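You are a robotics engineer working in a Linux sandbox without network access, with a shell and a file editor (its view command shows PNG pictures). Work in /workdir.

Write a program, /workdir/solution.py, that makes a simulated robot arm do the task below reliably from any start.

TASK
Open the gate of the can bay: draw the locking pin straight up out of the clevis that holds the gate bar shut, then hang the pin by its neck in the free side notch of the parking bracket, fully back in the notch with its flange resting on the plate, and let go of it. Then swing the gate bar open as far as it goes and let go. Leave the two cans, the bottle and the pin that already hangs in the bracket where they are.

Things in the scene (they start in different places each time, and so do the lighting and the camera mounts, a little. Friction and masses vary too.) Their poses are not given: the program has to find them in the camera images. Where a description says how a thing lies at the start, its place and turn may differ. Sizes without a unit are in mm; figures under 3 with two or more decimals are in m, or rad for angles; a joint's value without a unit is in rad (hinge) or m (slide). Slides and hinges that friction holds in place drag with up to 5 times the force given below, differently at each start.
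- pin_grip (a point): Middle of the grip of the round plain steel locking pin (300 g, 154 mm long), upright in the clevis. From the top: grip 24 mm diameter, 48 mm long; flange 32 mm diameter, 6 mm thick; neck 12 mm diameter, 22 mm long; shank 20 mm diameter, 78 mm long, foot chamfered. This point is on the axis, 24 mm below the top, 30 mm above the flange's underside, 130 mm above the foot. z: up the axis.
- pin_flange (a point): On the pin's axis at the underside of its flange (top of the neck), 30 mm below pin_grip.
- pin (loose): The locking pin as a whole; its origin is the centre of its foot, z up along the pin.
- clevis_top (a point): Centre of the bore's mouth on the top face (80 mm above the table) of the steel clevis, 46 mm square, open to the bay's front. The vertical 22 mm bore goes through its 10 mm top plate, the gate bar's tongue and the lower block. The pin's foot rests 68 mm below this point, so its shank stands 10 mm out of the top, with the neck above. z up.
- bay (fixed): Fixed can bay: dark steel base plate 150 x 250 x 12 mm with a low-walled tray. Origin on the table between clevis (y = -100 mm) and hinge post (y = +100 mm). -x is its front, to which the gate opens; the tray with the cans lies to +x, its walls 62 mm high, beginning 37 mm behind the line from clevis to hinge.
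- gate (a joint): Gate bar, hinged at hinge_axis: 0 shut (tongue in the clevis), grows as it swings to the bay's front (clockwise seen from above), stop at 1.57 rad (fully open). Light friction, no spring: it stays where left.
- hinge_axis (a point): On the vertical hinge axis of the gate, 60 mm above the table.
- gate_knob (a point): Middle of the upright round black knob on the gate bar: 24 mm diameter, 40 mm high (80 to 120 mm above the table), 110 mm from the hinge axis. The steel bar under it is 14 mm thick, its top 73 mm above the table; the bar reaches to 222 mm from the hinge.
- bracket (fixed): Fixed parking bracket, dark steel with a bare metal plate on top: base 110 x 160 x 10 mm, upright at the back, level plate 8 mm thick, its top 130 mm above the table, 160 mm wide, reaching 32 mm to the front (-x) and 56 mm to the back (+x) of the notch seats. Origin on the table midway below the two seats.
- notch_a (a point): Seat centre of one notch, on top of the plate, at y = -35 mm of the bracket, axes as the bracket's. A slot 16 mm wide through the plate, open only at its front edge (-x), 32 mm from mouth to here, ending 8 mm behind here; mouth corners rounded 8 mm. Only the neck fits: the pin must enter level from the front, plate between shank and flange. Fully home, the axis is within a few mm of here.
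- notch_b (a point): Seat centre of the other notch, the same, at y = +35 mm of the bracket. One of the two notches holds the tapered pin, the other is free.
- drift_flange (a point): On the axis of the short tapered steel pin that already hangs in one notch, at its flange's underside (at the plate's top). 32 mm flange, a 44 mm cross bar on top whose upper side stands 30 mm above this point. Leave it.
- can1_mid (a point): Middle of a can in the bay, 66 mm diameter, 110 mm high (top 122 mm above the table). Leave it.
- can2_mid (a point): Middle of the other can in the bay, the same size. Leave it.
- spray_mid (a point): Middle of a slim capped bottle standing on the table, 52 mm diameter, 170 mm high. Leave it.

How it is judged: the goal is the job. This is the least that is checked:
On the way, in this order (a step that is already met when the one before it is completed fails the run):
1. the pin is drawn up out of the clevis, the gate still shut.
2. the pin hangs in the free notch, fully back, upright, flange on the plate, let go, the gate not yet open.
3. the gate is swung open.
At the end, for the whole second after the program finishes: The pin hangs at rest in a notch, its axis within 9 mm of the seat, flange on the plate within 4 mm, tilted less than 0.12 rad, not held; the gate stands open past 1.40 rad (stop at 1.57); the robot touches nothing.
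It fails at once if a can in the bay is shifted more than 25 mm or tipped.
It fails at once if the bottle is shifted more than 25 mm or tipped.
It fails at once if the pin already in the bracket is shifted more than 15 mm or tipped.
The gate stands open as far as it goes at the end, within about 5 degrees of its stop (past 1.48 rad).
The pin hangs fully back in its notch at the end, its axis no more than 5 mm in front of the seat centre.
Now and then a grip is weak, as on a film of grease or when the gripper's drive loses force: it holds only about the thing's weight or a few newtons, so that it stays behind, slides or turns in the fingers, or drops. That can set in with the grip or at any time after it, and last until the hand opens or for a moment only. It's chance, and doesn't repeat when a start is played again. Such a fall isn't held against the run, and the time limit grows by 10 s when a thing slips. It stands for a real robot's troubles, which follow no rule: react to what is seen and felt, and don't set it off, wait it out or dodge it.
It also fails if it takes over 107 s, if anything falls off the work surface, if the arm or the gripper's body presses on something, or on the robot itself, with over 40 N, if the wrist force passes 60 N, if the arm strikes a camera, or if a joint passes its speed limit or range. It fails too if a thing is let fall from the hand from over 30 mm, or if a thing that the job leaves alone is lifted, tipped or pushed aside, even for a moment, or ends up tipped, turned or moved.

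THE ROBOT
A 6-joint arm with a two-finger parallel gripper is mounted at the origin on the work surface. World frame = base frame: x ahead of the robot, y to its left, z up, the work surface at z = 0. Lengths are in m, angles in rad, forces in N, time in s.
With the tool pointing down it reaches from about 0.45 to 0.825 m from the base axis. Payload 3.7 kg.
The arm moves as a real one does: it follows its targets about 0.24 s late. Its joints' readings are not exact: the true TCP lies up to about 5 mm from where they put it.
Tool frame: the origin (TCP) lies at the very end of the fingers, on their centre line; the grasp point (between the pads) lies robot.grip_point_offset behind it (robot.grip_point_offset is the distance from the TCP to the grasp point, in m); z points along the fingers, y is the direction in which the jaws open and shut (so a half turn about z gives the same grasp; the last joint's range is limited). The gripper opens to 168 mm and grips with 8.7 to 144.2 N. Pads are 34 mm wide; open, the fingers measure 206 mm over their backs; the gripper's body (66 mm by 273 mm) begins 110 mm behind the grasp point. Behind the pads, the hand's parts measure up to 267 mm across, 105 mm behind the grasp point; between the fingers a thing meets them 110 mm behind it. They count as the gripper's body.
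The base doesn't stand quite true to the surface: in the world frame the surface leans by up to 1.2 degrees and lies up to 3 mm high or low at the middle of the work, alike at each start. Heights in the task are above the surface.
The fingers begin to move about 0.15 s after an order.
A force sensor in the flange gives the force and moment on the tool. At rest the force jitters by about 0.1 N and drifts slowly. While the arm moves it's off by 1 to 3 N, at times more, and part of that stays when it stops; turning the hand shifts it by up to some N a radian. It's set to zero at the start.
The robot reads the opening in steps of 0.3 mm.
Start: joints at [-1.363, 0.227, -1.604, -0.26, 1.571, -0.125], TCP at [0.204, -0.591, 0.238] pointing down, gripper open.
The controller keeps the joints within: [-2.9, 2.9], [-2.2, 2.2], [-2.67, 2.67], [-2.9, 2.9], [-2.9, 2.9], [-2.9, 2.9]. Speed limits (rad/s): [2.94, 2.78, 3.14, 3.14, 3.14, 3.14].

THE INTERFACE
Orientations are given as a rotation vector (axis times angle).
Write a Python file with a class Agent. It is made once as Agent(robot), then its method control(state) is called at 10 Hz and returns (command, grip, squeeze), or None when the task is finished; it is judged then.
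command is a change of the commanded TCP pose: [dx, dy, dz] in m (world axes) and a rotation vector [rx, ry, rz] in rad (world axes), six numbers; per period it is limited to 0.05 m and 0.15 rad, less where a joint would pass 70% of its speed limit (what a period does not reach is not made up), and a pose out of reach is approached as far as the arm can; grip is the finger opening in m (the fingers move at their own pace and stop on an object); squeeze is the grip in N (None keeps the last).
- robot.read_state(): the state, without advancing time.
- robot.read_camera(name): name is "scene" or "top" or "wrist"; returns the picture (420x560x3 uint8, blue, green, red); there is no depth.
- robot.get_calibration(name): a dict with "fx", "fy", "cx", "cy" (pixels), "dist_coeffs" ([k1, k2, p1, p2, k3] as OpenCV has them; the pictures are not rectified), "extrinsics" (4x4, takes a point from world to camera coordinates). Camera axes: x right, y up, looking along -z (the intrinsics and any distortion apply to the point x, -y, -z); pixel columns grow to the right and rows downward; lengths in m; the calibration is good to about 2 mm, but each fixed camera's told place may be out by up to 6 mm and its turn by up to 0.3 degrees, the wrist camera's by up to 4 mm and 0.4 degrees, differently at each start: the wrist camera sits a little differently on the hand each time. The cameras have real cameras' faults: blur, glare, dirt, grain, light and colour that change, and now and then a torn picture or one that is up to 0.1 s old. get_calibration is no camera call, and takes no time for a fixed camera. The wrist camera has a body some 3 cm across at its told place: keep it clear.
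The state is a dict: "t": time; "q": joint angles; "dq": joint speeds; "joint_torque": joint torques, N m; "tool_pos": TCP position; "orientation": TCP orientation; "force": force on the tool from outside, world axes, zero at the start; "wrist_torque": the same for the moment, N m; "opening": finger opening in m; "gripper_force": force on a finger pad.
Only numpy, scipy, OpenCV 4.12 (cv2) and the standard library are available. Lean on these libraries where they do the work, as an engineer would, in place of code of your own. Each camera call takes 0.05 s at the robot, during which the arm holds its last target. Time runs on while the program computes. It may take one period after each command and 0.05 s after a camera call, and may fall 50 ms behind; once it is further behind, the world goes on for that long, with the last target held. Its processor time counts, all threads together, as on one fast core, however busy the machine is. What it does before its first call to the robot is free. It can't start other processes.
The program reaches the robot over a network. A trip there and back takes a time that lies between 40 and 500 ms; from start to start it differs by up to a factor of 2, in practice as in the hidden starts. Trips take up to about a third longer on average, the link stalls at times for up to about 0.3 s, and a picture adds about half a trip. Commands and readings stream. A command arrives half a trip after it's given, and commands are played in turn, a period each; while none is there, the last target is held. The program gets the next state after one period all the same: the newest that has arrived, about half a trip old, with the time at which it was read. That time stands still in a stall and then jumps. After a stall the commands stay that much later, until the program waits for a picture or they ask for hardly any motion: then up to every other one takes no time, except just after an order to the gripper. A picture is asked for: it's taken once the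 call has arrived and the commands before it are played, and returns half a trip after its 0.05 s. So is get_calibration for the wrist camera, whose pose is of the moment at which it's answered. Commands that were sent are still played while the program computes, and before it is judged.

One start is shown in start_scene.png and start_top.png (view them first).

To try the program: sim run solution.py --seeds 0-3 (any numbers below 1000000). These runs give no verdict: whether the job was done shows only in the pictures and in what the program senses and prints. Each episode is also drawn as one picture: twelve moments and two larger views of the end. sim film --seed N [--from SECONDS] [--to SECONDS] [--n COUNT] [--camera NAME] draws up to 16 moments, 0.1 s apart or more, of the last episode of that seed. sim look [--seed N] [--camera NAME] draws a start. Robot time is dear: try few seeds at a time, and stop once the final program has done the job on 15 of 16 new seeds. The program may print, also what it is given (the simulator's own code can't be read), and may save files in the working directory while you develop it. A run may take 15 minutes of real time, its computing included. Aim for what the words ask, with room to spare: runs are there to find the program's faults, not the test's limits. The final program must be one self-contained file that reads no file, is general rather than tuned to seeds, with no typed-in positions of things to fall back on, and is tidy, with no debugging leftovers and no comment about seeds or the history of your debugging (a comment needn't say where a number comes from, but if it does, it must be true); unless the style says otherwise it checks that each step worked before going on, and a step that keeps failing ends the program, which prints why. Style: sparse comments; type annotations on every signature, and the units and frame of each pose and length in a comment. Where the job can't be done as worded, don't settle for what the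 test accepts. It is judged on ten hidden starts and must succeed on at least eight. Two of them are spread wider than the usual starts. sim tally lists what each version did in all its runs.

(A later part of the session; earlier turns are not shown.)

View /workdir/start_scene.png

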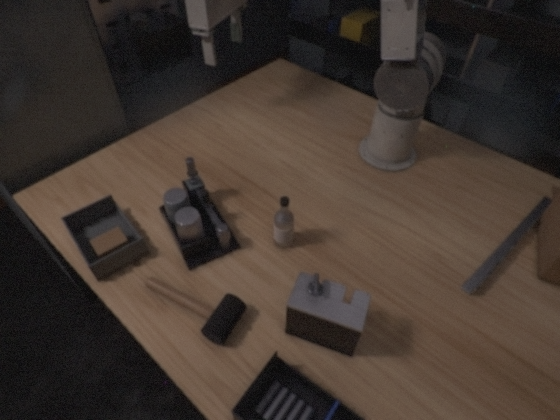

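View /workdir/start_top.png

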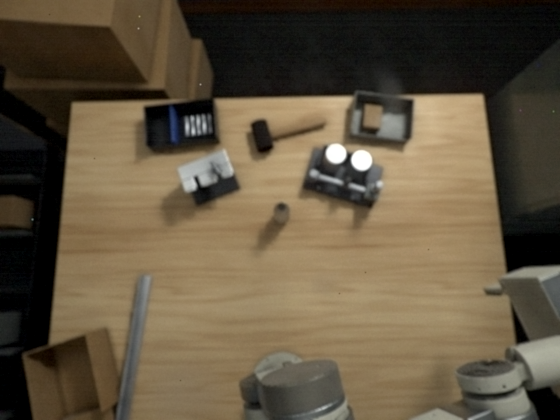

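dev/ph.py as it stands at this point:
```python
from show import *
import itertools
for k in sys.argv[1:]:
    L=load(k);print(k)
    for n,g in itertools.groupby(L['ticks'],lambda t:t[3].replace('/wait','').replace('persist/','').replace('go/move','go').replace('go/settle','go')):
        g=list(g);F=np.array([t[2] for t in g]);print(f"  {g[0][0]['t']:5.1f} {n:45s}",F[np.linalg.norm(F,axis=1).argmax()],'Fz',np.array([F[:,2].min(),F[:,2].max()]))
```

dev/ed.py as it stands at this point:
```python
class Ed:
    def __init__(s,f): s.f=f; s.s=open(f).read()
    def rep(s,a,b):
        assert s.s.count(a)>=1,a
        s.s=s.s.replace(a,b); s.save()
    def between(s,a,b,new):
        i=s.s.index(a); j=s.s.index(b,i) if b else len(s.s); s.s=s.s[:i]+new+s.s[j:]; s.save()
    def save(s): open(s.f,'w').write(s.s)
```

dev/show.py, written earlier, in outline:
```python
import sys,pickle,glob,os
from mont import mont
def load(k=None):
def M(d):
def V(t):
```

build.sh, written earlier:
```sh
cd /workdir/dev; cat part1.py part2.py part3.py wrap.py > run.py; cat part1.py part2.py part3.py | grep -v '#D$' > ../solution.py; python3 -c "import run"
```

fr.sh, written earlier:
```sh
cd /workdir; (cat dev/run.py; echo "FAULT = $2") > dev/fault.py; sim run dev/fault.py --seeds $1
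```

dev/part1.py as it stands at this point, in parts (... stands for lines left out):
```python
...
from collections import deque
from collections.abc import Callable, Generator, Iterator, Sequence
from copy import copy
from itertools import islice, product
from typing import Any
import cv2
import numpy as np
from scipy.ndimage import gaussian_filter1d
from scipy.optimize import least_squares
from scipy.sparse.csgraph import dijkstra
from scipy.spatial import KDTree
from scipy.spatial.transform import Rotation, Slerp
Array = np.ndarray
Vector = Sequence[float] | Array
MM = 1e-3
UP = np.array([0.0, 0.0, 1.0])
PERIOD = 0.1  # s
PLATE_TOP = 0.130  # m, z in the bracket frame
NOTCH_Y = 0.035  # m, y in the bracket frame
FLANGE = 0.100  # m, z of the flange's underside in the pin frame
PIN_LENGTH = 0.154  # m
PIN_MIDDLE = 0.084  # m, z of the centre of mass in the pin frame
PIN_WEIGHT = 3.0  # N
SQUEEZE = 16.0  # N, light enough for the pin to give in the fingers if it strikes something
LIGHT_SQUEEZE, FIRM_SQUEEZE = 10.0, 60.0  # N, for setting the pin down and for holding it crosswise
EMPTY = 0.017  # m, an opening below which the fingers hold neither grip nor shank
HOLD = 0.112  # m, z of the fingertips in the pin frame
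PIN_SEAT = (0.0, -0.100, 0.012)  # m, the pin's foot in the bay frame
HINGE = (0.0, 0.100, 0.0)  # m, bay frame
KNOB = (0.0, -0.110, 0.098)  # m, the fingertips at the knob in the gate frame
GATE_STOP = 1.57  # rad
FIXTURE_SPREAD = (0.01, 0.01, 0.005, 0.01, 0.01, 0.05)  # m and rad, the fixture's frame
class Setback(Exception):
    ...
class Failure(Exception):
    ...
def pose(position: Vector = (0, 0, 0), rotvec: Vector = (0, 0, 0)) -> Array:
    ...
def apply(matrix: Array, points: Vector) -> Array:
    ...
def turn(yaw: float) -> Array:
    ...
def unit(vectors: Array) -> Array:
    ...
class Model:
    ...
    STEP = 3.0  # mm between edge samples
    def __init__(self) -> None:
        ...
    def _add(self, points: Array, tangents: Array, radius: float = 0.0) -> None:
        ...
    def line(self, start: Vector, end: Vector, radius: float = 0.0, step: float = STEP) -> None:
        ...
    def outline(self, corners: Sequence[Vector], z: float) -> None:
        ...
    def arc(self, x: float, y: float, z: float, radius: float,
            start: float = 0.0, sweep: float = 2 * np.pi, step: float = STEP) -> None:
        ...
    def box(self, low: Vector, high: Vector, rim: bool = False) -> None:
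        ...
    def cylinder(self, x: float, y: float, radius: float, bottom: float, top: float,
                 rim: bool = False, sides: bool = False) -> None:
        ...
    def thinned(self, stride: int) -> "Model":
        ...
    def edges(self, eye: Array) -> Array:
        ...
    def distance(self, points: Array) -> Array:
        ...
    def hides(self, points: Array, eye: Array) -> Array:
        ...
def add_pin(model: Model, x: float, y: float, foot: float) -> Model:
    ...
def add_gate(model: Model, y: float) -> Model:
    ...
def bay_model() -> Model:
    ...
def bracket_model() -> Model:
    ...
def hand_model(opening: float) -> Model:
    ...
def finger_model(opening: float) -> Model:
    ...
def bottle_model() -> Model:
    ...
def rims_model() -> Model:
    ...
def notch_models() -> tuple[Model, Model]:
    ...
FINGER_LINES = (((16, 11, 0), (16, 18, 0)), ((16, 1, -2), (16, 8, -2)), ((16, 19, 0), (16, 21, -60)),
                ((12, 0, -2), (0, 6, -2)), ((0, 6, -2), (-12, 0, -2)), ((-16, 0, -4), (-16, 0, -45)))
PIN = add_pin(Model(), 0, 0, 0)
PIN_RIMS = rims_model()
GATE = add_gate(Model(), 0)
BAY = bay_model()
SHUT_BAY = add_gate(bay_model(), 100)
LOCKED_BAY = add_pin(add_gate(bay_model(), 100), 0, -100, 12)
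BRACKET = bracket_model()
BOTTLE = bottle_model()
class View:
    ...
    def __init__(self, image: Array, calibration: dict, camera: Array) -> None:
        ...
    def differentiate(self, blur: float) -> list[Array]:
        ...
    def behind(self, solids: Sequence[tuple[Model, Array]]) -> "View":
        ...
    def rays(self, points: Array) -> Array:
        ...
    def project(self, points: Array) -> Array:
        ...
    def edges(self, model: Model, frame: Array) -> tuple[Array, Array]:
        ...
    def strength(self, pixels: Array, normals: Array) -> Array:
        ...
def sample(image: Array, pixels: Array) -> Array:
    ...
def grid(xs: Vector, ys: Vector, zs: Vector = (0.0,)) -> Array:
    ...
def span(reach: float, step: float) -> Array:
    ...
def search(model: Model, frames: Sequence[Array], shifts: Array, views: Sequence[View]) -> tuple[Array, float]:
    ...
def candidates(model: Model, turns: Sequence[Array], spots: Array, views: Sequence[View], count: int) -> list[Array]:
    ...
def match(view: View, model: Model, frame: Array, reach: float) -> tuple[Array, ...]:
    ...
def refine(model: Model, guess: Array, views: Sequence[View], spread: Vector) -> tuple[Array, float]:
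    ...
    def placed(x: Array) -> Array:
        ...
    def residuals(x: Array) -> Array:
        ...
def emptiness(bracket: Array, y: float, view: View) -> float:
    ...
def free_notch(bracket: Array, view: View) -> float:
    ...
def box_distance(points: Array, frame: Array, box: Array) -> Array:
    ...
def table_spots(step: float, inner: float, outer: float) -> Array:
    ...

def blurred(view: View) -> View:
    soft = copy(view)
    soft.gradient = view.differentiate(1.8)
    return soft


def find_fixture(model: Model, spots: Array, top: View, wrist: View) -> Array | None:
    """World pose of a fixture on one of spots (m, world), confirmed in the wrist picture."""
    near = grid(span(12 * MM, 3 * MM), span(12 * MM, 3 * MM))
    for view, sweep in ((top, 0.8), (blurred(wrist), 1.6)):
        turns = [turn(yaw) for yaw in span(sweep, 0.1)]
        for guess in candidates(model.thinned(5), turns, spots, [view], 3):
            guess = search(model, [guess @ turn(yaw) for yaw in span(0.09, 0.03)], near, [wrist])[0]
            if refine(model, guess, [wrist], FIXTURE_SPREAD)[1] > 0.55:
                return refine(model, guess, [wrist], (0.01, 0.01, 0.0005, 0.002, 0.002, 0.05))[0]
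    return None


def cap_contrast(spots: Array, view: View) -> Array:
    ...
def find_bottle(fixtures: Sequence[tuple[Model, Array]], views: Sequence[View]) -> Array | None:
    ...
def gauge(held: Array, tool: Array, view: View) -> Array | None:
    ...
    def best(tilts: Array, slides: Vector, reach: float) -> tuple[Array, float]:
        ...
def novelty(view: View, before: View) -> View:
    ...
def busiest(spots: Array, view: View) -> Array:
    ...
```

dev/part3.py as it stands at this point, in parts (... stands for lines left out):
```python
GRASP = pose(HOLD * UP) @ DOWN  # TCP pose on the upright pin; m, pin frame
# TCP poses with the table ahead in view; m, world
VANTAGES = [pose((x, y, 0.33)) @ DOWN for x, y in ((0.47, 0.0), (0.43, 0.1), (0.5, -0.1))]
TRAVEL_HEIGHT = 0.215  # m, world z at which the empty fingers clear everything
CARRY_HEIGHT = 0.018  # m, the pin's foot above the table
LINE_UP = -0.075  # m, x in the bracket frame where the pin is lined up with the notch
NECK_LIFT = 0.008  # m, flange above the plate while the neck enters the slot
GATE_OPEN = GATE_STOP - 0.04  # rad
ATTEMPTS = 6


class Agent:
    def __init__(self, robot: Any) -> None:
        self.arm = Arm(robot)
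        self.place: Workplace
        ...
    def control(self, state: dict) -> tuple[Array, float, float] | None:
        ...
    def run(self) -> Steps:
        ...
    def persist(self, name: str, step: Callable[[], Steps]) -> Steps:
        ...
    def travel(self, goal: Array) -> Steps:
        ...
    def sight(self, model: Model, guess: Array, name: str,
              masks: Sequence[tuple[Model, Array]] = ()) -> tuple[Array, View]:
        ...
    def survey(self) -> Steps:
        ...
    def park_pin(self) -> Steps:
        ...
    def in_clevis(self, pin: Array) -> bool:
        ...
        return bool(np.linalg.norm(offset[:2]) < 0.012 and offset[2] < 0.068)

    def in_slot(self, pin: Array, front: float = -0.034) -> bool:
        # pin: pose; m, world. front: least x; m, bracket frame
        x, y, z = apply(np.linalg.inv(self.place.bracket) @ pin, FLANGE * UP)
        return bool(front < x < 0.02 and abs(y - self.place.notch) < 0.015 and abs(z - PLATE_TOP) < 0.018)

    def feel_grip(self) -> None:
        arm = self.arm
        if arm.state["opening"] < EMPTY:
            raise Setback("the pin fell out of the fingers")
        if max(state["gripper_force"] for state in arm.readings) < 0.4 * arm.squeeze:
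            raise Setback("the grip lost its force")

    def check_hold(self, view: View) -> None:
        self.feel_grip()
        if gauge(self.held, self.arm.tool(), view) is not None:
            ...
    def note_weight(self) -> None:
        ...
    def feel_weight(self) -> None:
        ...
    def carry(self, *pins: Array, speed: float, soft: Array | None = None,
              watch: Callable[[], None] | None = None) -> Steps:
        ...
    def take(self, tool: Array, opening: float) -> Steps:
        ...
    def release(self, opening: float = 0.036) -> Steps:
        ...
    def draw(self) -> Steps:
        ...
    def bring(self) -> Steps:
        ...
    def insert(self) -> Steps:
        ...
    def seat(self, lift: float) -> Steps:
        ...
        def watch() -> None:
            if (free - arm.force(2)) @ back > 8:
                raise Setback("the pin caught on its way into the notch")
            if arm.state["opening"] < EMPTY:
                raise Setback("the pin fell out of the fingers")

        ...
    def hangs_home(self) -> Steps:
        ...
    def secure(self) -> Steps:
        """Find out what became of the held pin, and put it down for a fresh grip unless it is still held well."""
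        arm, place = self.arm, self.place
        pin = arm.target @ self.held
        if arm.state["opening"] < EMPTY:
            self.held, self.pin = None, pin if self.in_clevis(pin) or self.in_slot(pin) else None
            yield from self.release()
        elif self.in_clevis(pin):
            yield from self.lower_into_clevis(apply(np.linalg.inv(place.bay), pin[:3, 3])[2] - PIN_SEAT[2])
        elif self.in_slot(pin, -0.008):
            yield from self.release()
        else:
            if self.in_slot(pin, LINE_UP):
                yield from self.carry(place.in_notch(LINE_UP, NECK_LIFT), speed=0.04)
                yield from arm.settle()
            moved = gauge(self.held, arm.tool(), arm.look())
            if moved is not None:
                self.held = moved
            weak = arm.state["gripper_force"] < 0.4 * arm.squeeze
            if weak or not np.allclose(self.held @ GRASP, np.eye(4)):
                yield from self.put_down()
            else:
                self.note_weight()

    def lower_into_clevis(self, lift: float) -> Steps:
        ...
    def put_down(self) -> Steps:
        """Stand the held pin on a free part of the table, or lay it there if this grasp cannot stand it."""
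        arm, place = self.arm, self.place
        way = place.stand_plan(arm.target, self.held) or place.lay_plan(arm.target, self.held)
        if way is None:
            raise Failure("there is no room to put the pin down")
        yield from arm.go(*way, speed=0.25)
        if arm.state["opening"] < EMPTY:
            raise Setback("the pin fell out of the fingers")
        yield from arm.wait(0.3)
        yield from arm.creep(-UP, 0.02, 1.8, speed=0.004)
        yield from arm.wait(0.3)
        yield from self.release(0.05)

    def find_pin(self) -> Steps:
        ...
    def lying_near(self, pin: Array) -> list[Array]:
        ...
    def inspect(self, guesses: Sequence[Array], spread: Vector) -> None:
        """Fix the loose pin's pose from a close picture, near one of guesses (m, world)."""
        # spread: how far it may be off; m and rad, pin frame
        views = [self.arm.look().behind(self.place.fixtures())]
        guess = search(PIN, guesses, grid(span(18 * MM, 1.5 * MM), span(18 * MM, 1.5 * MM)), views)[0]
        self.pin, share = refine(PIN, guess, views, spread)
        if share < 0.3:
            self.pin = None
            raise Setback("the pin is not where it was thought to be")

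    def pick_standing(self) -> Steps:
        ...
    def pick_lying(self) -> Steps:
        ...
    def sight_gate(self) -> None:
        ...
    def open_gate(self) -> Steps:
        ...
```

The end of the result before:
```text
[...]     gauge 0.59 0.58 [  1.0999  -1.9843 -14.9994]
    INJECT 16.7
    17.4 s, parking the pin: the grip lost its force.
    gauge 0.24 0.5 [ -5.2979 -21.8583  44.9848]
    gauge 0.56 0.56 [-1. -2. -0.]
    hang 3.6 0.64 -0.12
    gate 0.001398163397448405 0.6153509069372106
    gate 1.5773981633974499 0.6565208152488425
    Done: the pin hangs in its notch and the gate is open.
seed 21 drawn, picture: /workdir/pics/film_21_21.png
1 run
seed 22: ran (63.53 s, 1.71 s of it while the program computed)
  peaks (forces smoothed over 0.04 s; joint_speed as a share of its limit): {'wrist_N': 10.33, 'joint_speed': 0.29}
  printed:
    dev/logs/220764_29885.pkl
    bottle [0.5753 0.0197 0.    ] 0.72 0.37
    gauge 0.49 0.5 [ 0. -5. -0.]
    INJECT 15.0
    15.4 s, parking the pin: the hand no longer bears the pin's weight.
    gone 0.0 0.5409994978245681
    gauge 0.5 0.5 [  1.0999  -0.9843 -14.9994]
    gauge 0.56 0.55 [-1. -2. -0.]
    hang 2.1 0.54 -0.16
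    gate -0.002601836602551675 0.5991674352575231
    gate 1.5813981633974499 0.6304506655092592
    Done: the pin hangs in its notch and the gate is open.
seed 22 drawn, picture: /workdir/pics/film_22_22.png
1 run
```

```bash
cd /workdir/dev; sh fr.sh 24 "('bring',8,6,.034)"
```

```text
seed 24: stopped at 127.01 s: out of time (127.01 s, 5.49 s of it while the program computed)
  peaks (forces smoothed over 0.04 s; joint_speed as a share of its limit): {'wrist_N': 11.39, 'joint_speed': 0.51}
  printed:
    dev/logs/220810_31253.pkl
    bottle [0.5053 0.038  0.    ] 0.73 0.41
    gauge 0.54 0.53 [  1.0999  -1.9843 -14.9994]
    INJECT 15.9
    16.5 s, parking the pin: the hand no longer bears the pin's weight.
    gone 0.2914987157602779 0.4538500738925621
    found [ 0.2586 -0.2279  0.0066] [ 0.7924 -0.6068  0.062 ] 0.30782535228323427
    38.8 s, parking the pin: the pin fell out of the fingers.
    gone 0.29352982317815063 0.4538500738925621
    found [ 0.2161 -0.3715  0.0059] [0.3906 0.9182 0.0655] 0.29241118223770807
    48.8 s, parking the pin: the pin is not where it was thought to be.
    gone 0.2966781991427062 0.4538500738925621
    found [ 0.2563 -0.2339  0.0066] [ 0.816  -0.5747  0.0623] 0.2826833927885015
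    gauge 0.49 0.5 [ 0.  2. -0.]
    hang 2.6 0.66 -0.16
    gate -0.002601836602551719 0.5973829582555971
seed 24 drawn, picture: /workdir/pics/film_23_24.png
1 run
```

```bash
cd /workdir/dev; python3 ph.py 31253 | sed -n '12,200p'; python3 show.py ticks 31253 31.5 39 2| cut -c1-5,22-; python3 show.py fits 31253; cd ..; sim film --seed 24 --from 16 --to 100 --n 16
```

View /workdir/dev/t.png

```text
   15.2 park_pin/bring/carry/move                     [ 0.5 -0.1 -4.6] Fz [-4.6  1.8]
   16.5 halt                                          [-1.2 -1.4  1.4] Fz [-0.3  1.5]
   17.4 park_pin/secure/release/open                  [ 0.1 -0.8  0.8] Fz [0.4 0.8]
   18.0 park_pin/secure/release/move                  [0.3 0.0 1.1] Fz [-0.3  1.1]
   19.0 park_pin/find_pin/travel/go                   [-0.2 -2.2  0.5] Fz [-0.7  1.4]
   21.4 park_pin/pick_lying/travel/go                 [0.5 0.2 3.9] Fz [-1.5  3.9]
   28.4 park_pin/pick_lying/go                        [-0.1  0.9  1.4] Fz [0.2 1.4]
   29.8 park_pin/pick_lying/tare                      [-0.2  0.9  0.4] Fz [0.4 0.7]
   30.1 park_pin/pick_lying/creep                     [-0.1 -0.7  0.6] Fz [-0.0  0.7]
   32.1 park_pin/pick_lying/close                     [-1.2 -2.5  0.3] Fz [-0.2  0.9]
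   32.9 park_pin/put_down/go                          [-3.1 -2.6  1.8] Fz [-3.8  2.8]
   38.8 halt                                          [-1.0  0.2  1.4] Fz [1.0 1.4]
   39.7 park_pin/secure/release/open                  [-1.0 -0.1  1.4] Fz [1.1 1.5]
   40.3 park_pin/secure/release/move                  [-1.6 -1.2 -0.9] Fz [-1.5  1.4]
   42.2 park_pin/find_pin/travel/go                   [-2.7  1.1 -0.1] Fz [-1.4  1.5]
   45.0 park_pin/pick_lying/travel/go                 [1.7 1.6 0.5] Fz [-0.7  0.9]
   48.5 halt                                          [ 0.1  0.2 -0.6] Fz [-0.6 -0.0]
   49.9 park_pin/find_pin/travel/go                   [1.2 2.3 0.5] Fz [-1.0  1.2]
   52.4 park_pin/pick_lying/travel/go                 [1.9 1.8 1.2] Fz [-2.2  2.1]
   59.3 park_pin/pick_lying/go                        [0.7 2.1 4.2] Fz [-0.9  4.2]
   60.7 park_pin/pick_lying/tare                      [-0.1  1.7  3.7] Fz [3.3 3.7]
   61.0 park_pin/pick_lying/creep                     [ 0.1 -1.5 -3.2] Fz [-3.2 -0.1]
   63.0 park_pin/pick_lying/close                     [-0.3 -1.4 -4.8] Fz [-4.8 -0.5]
   63.8 park_pin/put_down/go                          [-1.8 -0.7 -9.7] Fz [-9.7 -3.9]
   69.7 park_pin/put_down                             [-2.4 -0.9 -7.6] Fz [-7.6 -7.1]
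   70.0 park_pin/put_down/creep                       [-2.0 -0.2 -7.6] Fz [-7.6 -3.8]
   73.0 park_pin/put_down                             [-4.9 -1.0  4.8] Fz [-1.4  4.8]
   73.3 park_pin/put_down/release/open                [-1.3 -0.2 -7.3] Fz [-7.3  0.1]
   73.9 park_pin/put_down/release/move                [-1.9 -0.4 -4.8] Fz [-4.8 -3.1]
   75.6 park_pin/pick_lying/travel/go                 [-1.7  1.0 -4.4] Fz [-4.4  0.7]
   83.5 park_pin/pick_lying/go                        [-1.6  0.4 -3.0] Fz [-3.0 -2.0]
   84.8 park_pin/pick_lying/tare                      [-1.0  1.0 -2.6] Fz [-2.6 -2.3]
   85.0 park_pin/pick_lying/creep                     [-0.0 -0.6 -0.4] Fz [-0.4  0.3]
   87.0 park_pin/pick_lying/close                     [ 0.7 -0.6 -0.1] Fz [-0.7 -0.1]
   87.8 park_pin/put_down/go                          [-0.2 -1.5 -7.3] Fz [-7.3 -0.4]
   91.7 park_pin/put_down                             [-0.5 -1.8 -5.6] Fz [-5.6 -5.4]
   92.0 park_pin/put_down/creep                       [ 0.6 -2.0 -6.0] Fz [-6.0 -3.1]
   94.7 park_pin/put_down                             [-2.7 -3.2  9.3] Fz [1.0 9.3]
   95.1 park_pin/put_down/release/open                [ 0.4 -1.5 -5.7] Fz [-5.7 -0.6]
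   95.7 park_pin/put_down/release/move                [-0.2 -1.4 -3.6] Fz [-3.6 -1.4]
   96.8 park_pin/pick_standing/travel/go              [ 0.8 -2.8 -2.3] Fz [-2.4  0.2]
   99.2 park_pin/pick_standing/take/travel/go         [ 1.5 -1.0 -1.7] Fz [-1.7  1.1]
  101.1 park_pin/pick_standing/take/go                [ 1.6 -1.1 -0.6] Fz [-0.9  0.7]
  102.6 park_pin/pick_standing/take/tare              [ 0.6 -0.8 -0.1] Fz [-0.2 -0.1]
  102.9 park_pin/pick_standing/take/close             [ 0.2  1.0 -0.5] Fz [-0.5  0.1]
  103.6 park_pin/pick_standing/go                     [ 0.0 -0.6 -5.7] Fz [-5.7  1.8]
  104.7 park_pin/pick_standing                        [ 1.2  0.3 -4.5] Fz [-4.5 -4.0]
  105.1 park_pin/bring/carry/move                     [ 1.3 -1.1 -5.4] Fz [-5.4 -2.8]
  106.9 park_pin/bring/settle                         [ 0.0  0.1 -4.7] Fz [-4.7 -3.3]
  107.6 park_pin/insert/carry/move                    [-0.2  0.1 -4.9] Fz [-4.9 -4.4]
  108.8 park_pin/insert/seat/carry/move               [ 0.2  0.1 -4.7] Fz [-4.7 -3.5]
  110.3 park_pin/insert/seat/creep                    [ 0.3 -0.2 -5.1] Fz [-5.1 -3.8]
  111.9 park_pin/insert/seat/move                     [-4.7  1.8 -3.6] Fz [-4.3 -3.6]
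  112.5 park_pin/insert/seat/creep                    [ 0.8 -0.3 -4.3] Fz [-4.3 -1.1]
  115.8 park_pin/insert/seat/release/open             [-1.6  0.0  5.0] Fz [-0.6  5.0]
  116.3 park_pin/insert/seat/release/move             [ 0.7 -0.0 -1.9] Fz [-1.9  0.5]
  117.3 park_pin/hangs_home/travel/go                 [ 1.4 -1.0 -1.3] Fz [-1.3 -0.1]
  118.5 open_gate/travel/go                           [ 2.3  1.2 -0.2] Fz [-1.5  0.4]
31.5 /pick_lying/creep [ 359.6 -314.5    5.3] e [-0.0  0.1 -1.1] F [-0.2 -0.3  0.1] o 38.0 0
31.7 /pick_lying/creep [ 359.6 -314.5    4.7] e [-0.0  0.1 -0.5] F [-0.1 -0.3  0.2] o 38.0 0
31.9 /pick_lying/creep [ 359.6 -314.5    4.3] e [-0.0  0.1 -0.2] F [ 0.2 -0.4  0.7] o 38.0 0
32.1 /pick_lying/close/wait [ 359.7 -314.5    4.4] e [-0.1  0.2 -0.2] F [ 0.2 -0.5  0.7] o 38.0 0
32.3 /pick_lying/close/wait [ 359.7 -314.5    4.3] e [-0.1  0.2 -0.2] F [ 0.0 -0.7  0.8] o 38.0 0
32.5 /pick_lying/close/wait [ 359.6 -314.5    4.3] e [-0.0  0.2 -0.2] F [ 0.3 -0.5  0.5] o 34.7 0
32.7 /pick_lying/close/wait [ 359.7 -314.5    4.3] e [-0.1  0.1 -0.2] F [ 0.2 -0.6 -0.2] o 19.2 59
32.9 /put_down/go/move [ 359.8 -314.5    4.3] e [-0.1  0.1  1.2] F [-0.7 -1.0  0.7] o 19.5 25
33.2 /put_down/go/move [ 359.7 -314.5    4.3] e [-0.1  0.1 19.1] F [-0.6 -1.0  0.3] o 19.5 25
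33.5 /put_down/go/move [ 359.6 -314.4    4.6] e [-0.0  0.1 61.0] F [-0.5 -0.3 -0.4] o 19.5 25
33.6 /put_down/go/move [ 358.9 -313.5   12.7] e [  0.7  -0.9 102.0] F [ 0.0 -0.1 -2.9] o 19.5 25
33.8 /put_down/go/move [ 359.5 -314.2   41.3] e [  0.1  -0.1 122.5] F [ 0.2  0.0 -1.6] o 5.5 0
34.1 /put_down/go/move [ 360.8 -316.0   91.7] e [ -1.2   1.6 121.2] F [ 0.1  0.6 -0.3] o 0.6 0
34.3 /put_down/go/move [ 361.6 -317.0  141.3] e [ -0.7   4.3 118.6] F [-0.2  0.6 -0.1] o 0.6 0
34.4 /put_down/go/move [ 361.6 -317.0  186.3] e [27.3 44.6 71.7] F [-0.2 -0.9 -0.1] o 0.6 0
34.7 /put_down/go/move [ 362.4 -315.5  238.0] e [49.8 86.3 18.4] F [-3.1 -2.6  1.8] o 0.6 0
34.8 /put_down/go/move [ 376.6 -293.6  256.2] e [ 54.1 109.9  -1.0] F [-0.7 -1.5  1.5] o 0.6 0
35.1 /put_down/go/move [ 401.8 -250.1  257.5] e [ 42.3 113.5  -3.3] F [-0.1 -0.7  0.7] o 0.6 0
35.3 /put_down/go/move [ 422.3 -205.9  256.5] e [ 29.9 117.7  -2.9] F [ 0.1 -0.5  0.2] o 0.6 0
35.5 /put_down/go/move [ 438.2 -159.5  255.5] e [ 16.8 120.4  -2.1] F [-0.4 -1.3  0.1] o 0.6 0
35.6 /put_down/go/move [ 448.5 -113.6  254.7] e [  3.6 123.5  -1.2] F [-0.2 -2.0 -0.3] o 0.6 0
35.8 /put_down/go/move [453.7 -68.9 254.3] e [-10.1 127.2  -0.3] F [ 0.2 -1.0  0.7] o 0.6 0
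36.0 /put_down/go/move [454.0 -15.8 254.3] e [-24.2 121.2   0.7] F [ 0.0 -0.3  0.2] o 0.6 0
36.3 /put_down/go/move [448.1  35.0 254.6] e [-37.5 115.5   1.8] F [ 0.3 -0.4 -0.2] o 0.6 0
36.4 /put_down/go/move [438.0  78.9 255.3] e [-51.7 114.3   2.9] F [-0.8 -1.1  0.0] o 0.6 0
36.7 /put_down/go/move [420.2 128.9 256.5] e [-56.9  96.5  -6.0] F [-0.3 -0.9 -0.5] o 0.6 0
36.9 /put_down/go/move [398.3 172.8 258.1] e [-35.1  52.6 -56.7] F [-0.0 -0.6  0.0] o 0.6 0
37.0 /put_down/go/move [377.0 208.4 256.4] e [ -13.7   17.1 -104.1] F [-1.5  1.5  2.4] o 0.6 0
37.3 /put_down/go/move [366.8 224.3 224.8] e [  -3.5    1.1 -121.7] F [-1.4  0.8  1.6] o 0.6 0
37.4 /put_down/go/move [365.8 226.1 183.1] e [  -2.6   -0.7 -127.8] F [-0.9 -1.3  0.7] o 0.6 0
37.6 /put_down/go/move [366.1 226.7 132.6] e [  -2.8   -1.2 -108.5] F [-1.6 -0.2  0.5] o 0.6 0
37.9 /put_down/go/move [366.1 226.7  81.9] e [ -2.8  -1.3 -64.8] F [-1.2  0.1  0.3] o 0.6 0
38.0 /put_down/go/settle/wait [364.3 225.7  44.0] e [ -1.0  -0.3 -26.9] F [-0.3 -0.5 -0.4] o 0.6 0
38.3 /put_down/go/settle/wait [363.0 225.0  22.4] e [ 0.3  0.4 -5.2] F [-1.1  0.1 -0.2] o 0.6 0
38.5 /put_down/go/settle/wait [364.2 225.7  19.6] e [-0.9 -0.3 -2.4] F [-0.9 -0.1  0.8] o 0.6 0
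38.6 /put_down/go/settle/wait [364.0 225.6  18.5] e [-0.7 -0.2 -1.4] F [-1.1 -0.1  0.7] o 0.6 0
38.9 t [363.5 225.4  17.6] e [-0.2  0.0 -0.5] F [-0.9  0.1  1.0] o 0.6 0
4.0 other [ 4.4 -4.2  1.5] [-4.4  0.0 -0.0] 0.99
4.0 LOCKED_BAY [ 499.8 -278.1    1.5] [-432.4   -9.3    1.6] 0.87
4.0 LOCKED_BAY [ 499.4 -278.8    0.2] [-434.9   -1.9   -0.1] 0.86
4.0 BRACKET [638.2 158.7   2.4] [-380.5   -2.8   10.5] 0.93
4.0 BRACKET [638.7 158.7   0.2] [-381.4   -0.4    0.9] 0.9
8.5 LOCKED_BAY [ 502.0 -284.4   -2.1] [-438.0  -10.5    6.4] 0.89
24.7 PIN [ 381.2 -333.5    6.9] [ 1629.2  -844.7 -1482.8] 0.52
48.5 PIN [ 228.7 -376.3    5.8] [ 1543.7   339.8 -1501.7] 0.22
56.0 PIN [ 379.3 -347.3    7.1] [ 1632.2  -852.8 -1482.0] 0.46
79.1 PIN [360.7 199.9   8.9] [ 1557.9   125.7 -1505.9] 0.63
99.2 PIN [367.5 240.7  -1.3] [-381.4   -6.2    5.7] 0.93
107.6 BRACKET [635.7 158.2   1.3] [-382.8   -6.2    1.9] 0.84
118.5 BRACKET [636.0 158.8   2.4] [-378.8   -5.0   -0.9] 0.87
118.5 PIN [651.3 189.6  32.5] [-378.7  -10.4    2.0] 0.66
picture: /workdir/pics/part_1_24.png
```

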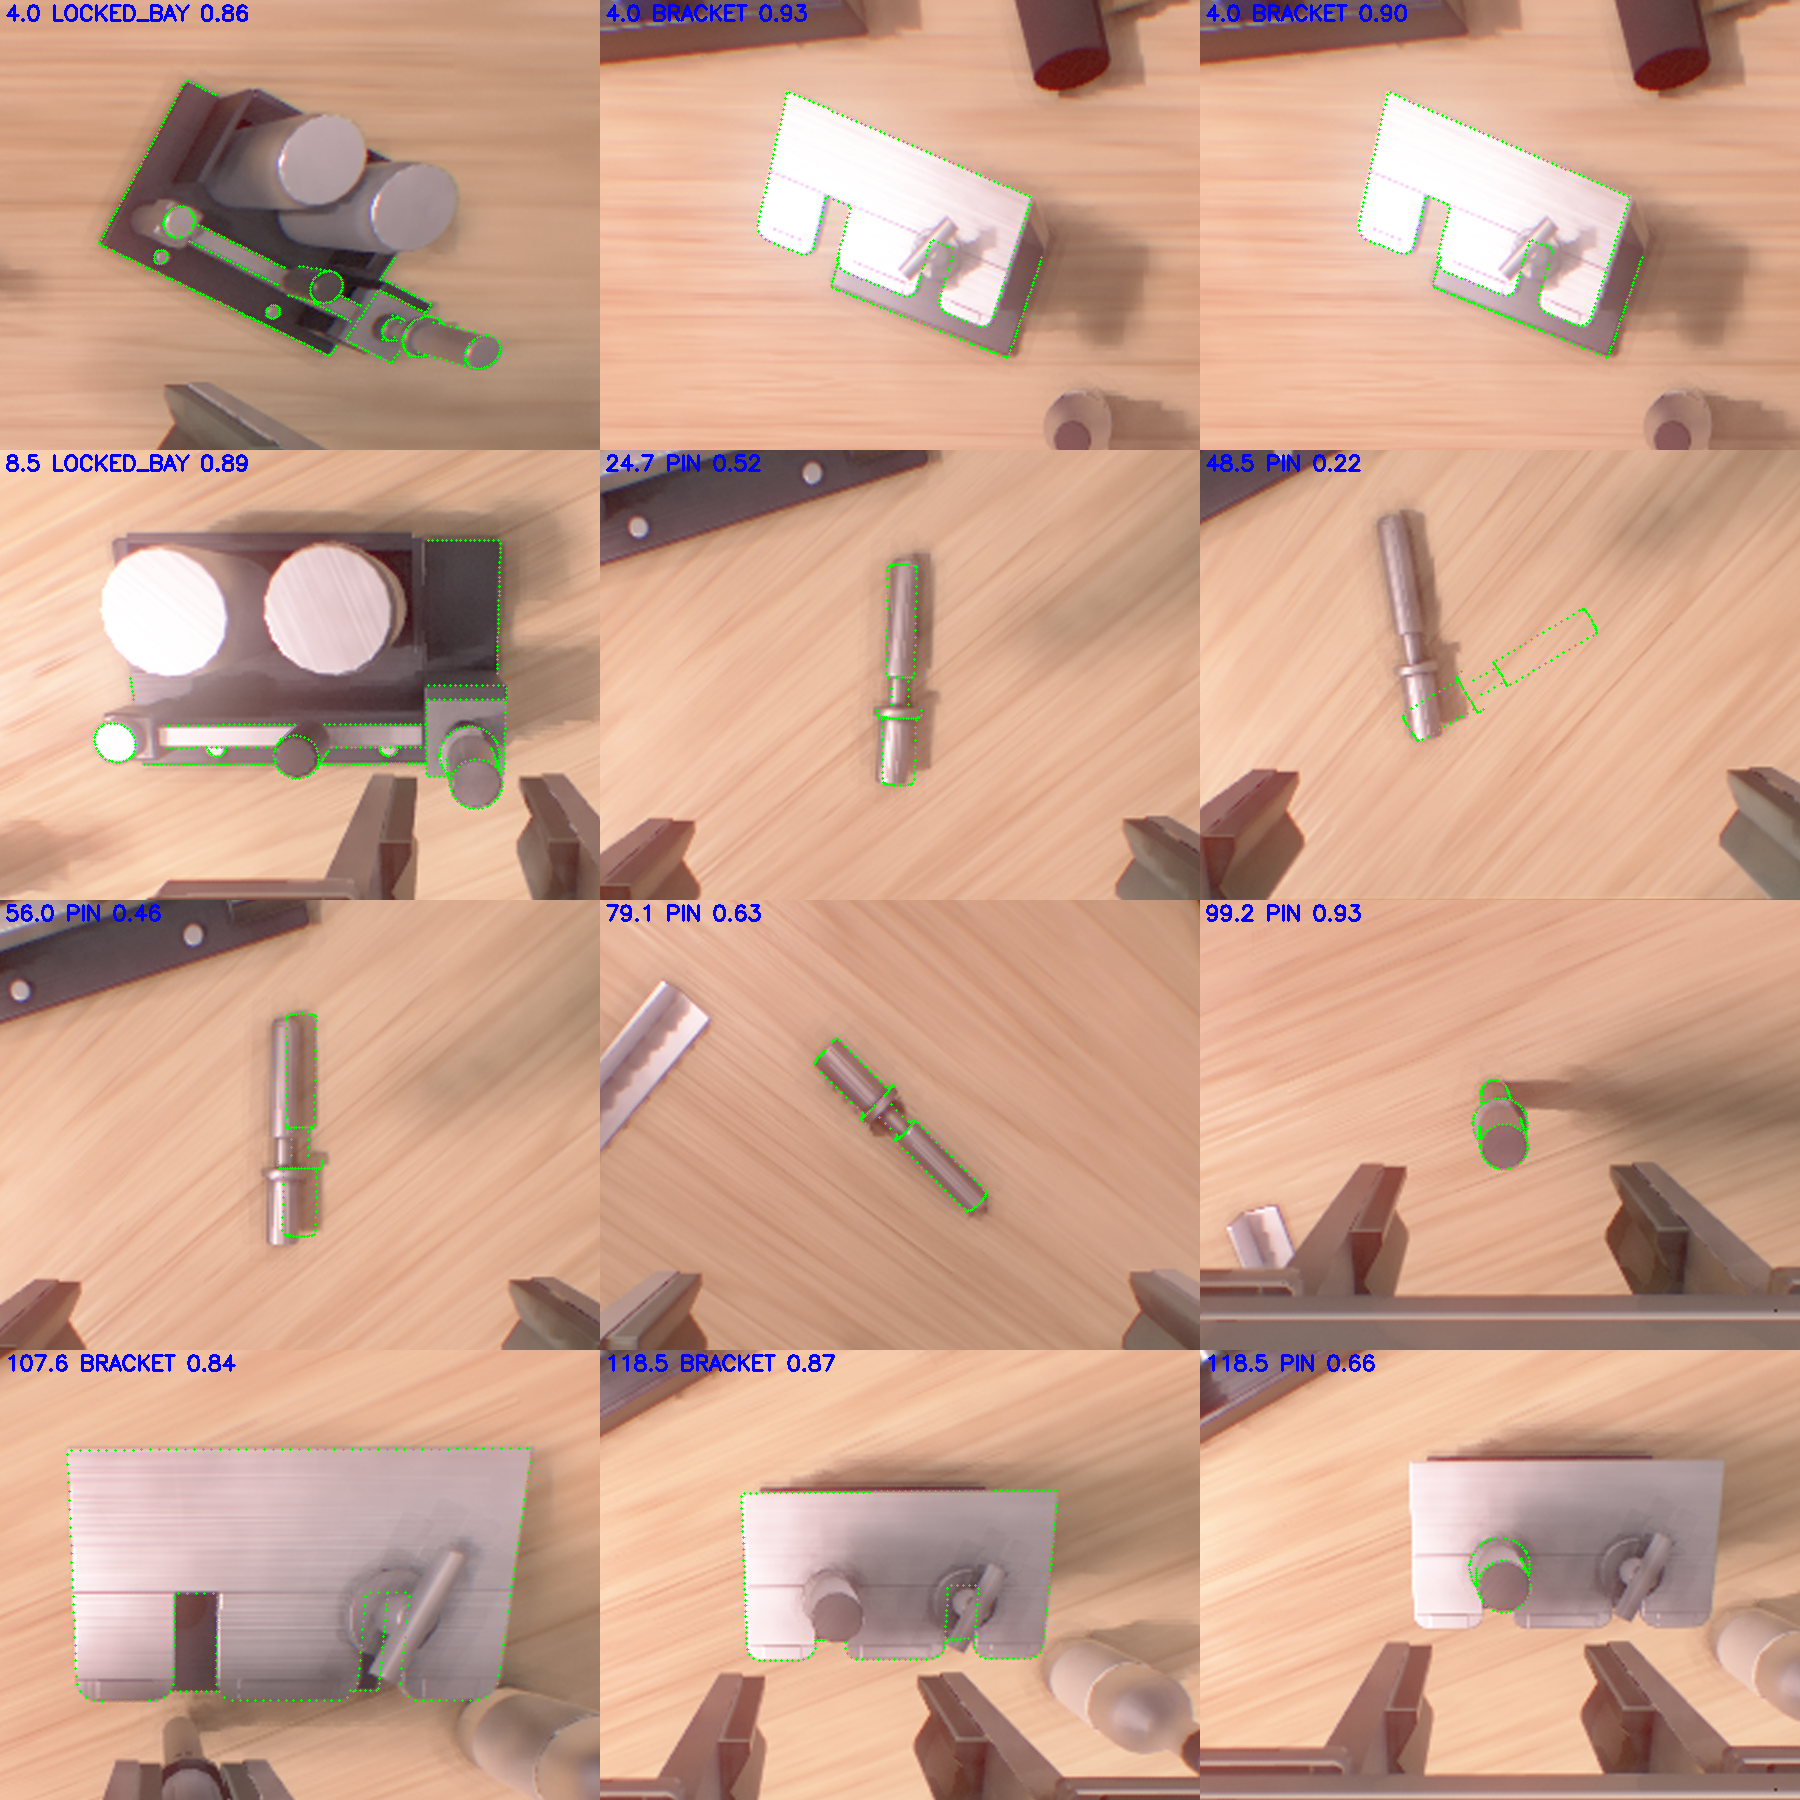

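```bash
cd /workdir/dev; python3 - <<'E'
from ed import Ed
e=Ed('part1.py')
e.rep('''def find_fixture''','''def tinted(view: View) -> View:
    """view with edges of hue only: steel stands out from wood, shadows do not."""
    blue, _, red = np.log(cv2.split(cv2.GaussianBlur(view.image.astype(np.float32) + 10, (0, 0), 1.0)))
    hues = copy(view)
    hues.gradient = [cv2.merge([cv2.Sobel(blue - red, cv2.CV_32F, *order, scale=0.3) for order in ((1, 0), (0, 1))])]
    return hues


def find_fixture''')
e=Ed('part3.py')
e.rep('''        views = [self.arm.look().behind(self.place.fixtures())]
''','''        view = self.arm.look().behind(self.place.fixtures())
        views = [view, tinted(view)]
''')
e.rep("0.4 * arm.squeeze","WEAK * arm.squeeze")
e.rep("ATTEMPTS = 6","WEAK = 0.7  # share of the ordered squeeze below which the grip counts as weak\nATTEMPTS = 6")
e.rep('''    def feel_grip(self) -> None:
        arm = self.arm
        if arm.state["opening"] < EMPTY:
            raise Setback("the pin fell out of the fingers")
''','''    def feel_pin(self) -> None:
        if self.arm.state["opening"] < EMPTY:
            raise Setback("the pin slipped out of the fingers")

    def feel_grip(self) -> None:
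        arm = self.arm
        self.feel_pin()
''')
e.rep('''            if arm.state["opening"] < EMPTY:
                raise Setback("the pin fell out of the fingers")
''','''            self.feel_pin()
''')
e.rep('''        yield from arm.go(*way, speed=0.25)
        if arm.state["opening"] < EMPTY:
            raise Setback("the pin fell out of the fingers")
        yield from arm.wait(0.3)
''','''        yield from arm.move(*way, speed=0.25, watch=self.feel_pin)
        yield from arm.settle()
        yield from arm.wait(0.3)
        self.feel_pin()
''')
E
sh build.sh; cat > k.py <<'E'
from show import *
ims=[]
for f in sorted(glob.glob('logs/*')):
    L=pickle.load(open(f,'rb'))
    for t,n,m,F,s,vs in L['fits']:
        if n=='PIN' and F[2,3]<.02 and s>.25:
            v=V(vs[0]);views=[v,tinted(v)];mid=apply(F,.077*UP)
            gs=[pose(mid)@turn(a+b)@pose(-mid)@F for a in span(.06,.03) for b in (0,np.pi)] if F[2,2]<.5 else [F]
            g=search(PIN,gs,grid(span(.018,.0015),span(.018,.0015)),views)[0]
            G,s2=refine(PIN,g,views,(.001,.003,.003,.03,.003,0) if F[2,2]<.5 else (.003,.003,.002,.003,.003,0));print(round(s,2),round(s2,2),(G-F)[:3,3]*1e3);ims.append(draw(v,PIN,G,(450,450),3.5))
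cv2.imwrite('t.png',mont(ims,4))
E
python3 k.py
```

View /workdir/dev/t.png

```text
0.5 0.53 [ 0.5 -0.3 -0.2]
0.57 0.53 [-2.7 -4.7  0.2]
0.7 0.74 [-0.5  0.1 -1.2]
0.71 0.66 [6.8 1.3 0.2]
0.74 0.61 [ 0.1 -0.1  0.0]
0.93 0.89 [ 0.2 -0.1 -0.5]
0.94 0.82 [ 0.0  0.0 -0.6]
0.91 0.8 [-0.2  0.0 -1.2]
0.52 0.52 [-1.1 -1.1 -0.0]
0.46 0.49 [ 2.6 13.6 -0.0]
0.63 0.44 [ 0.3 -0.2  0.6]
0.93 0.83 [ 0.0  0.3 -0.6]
```

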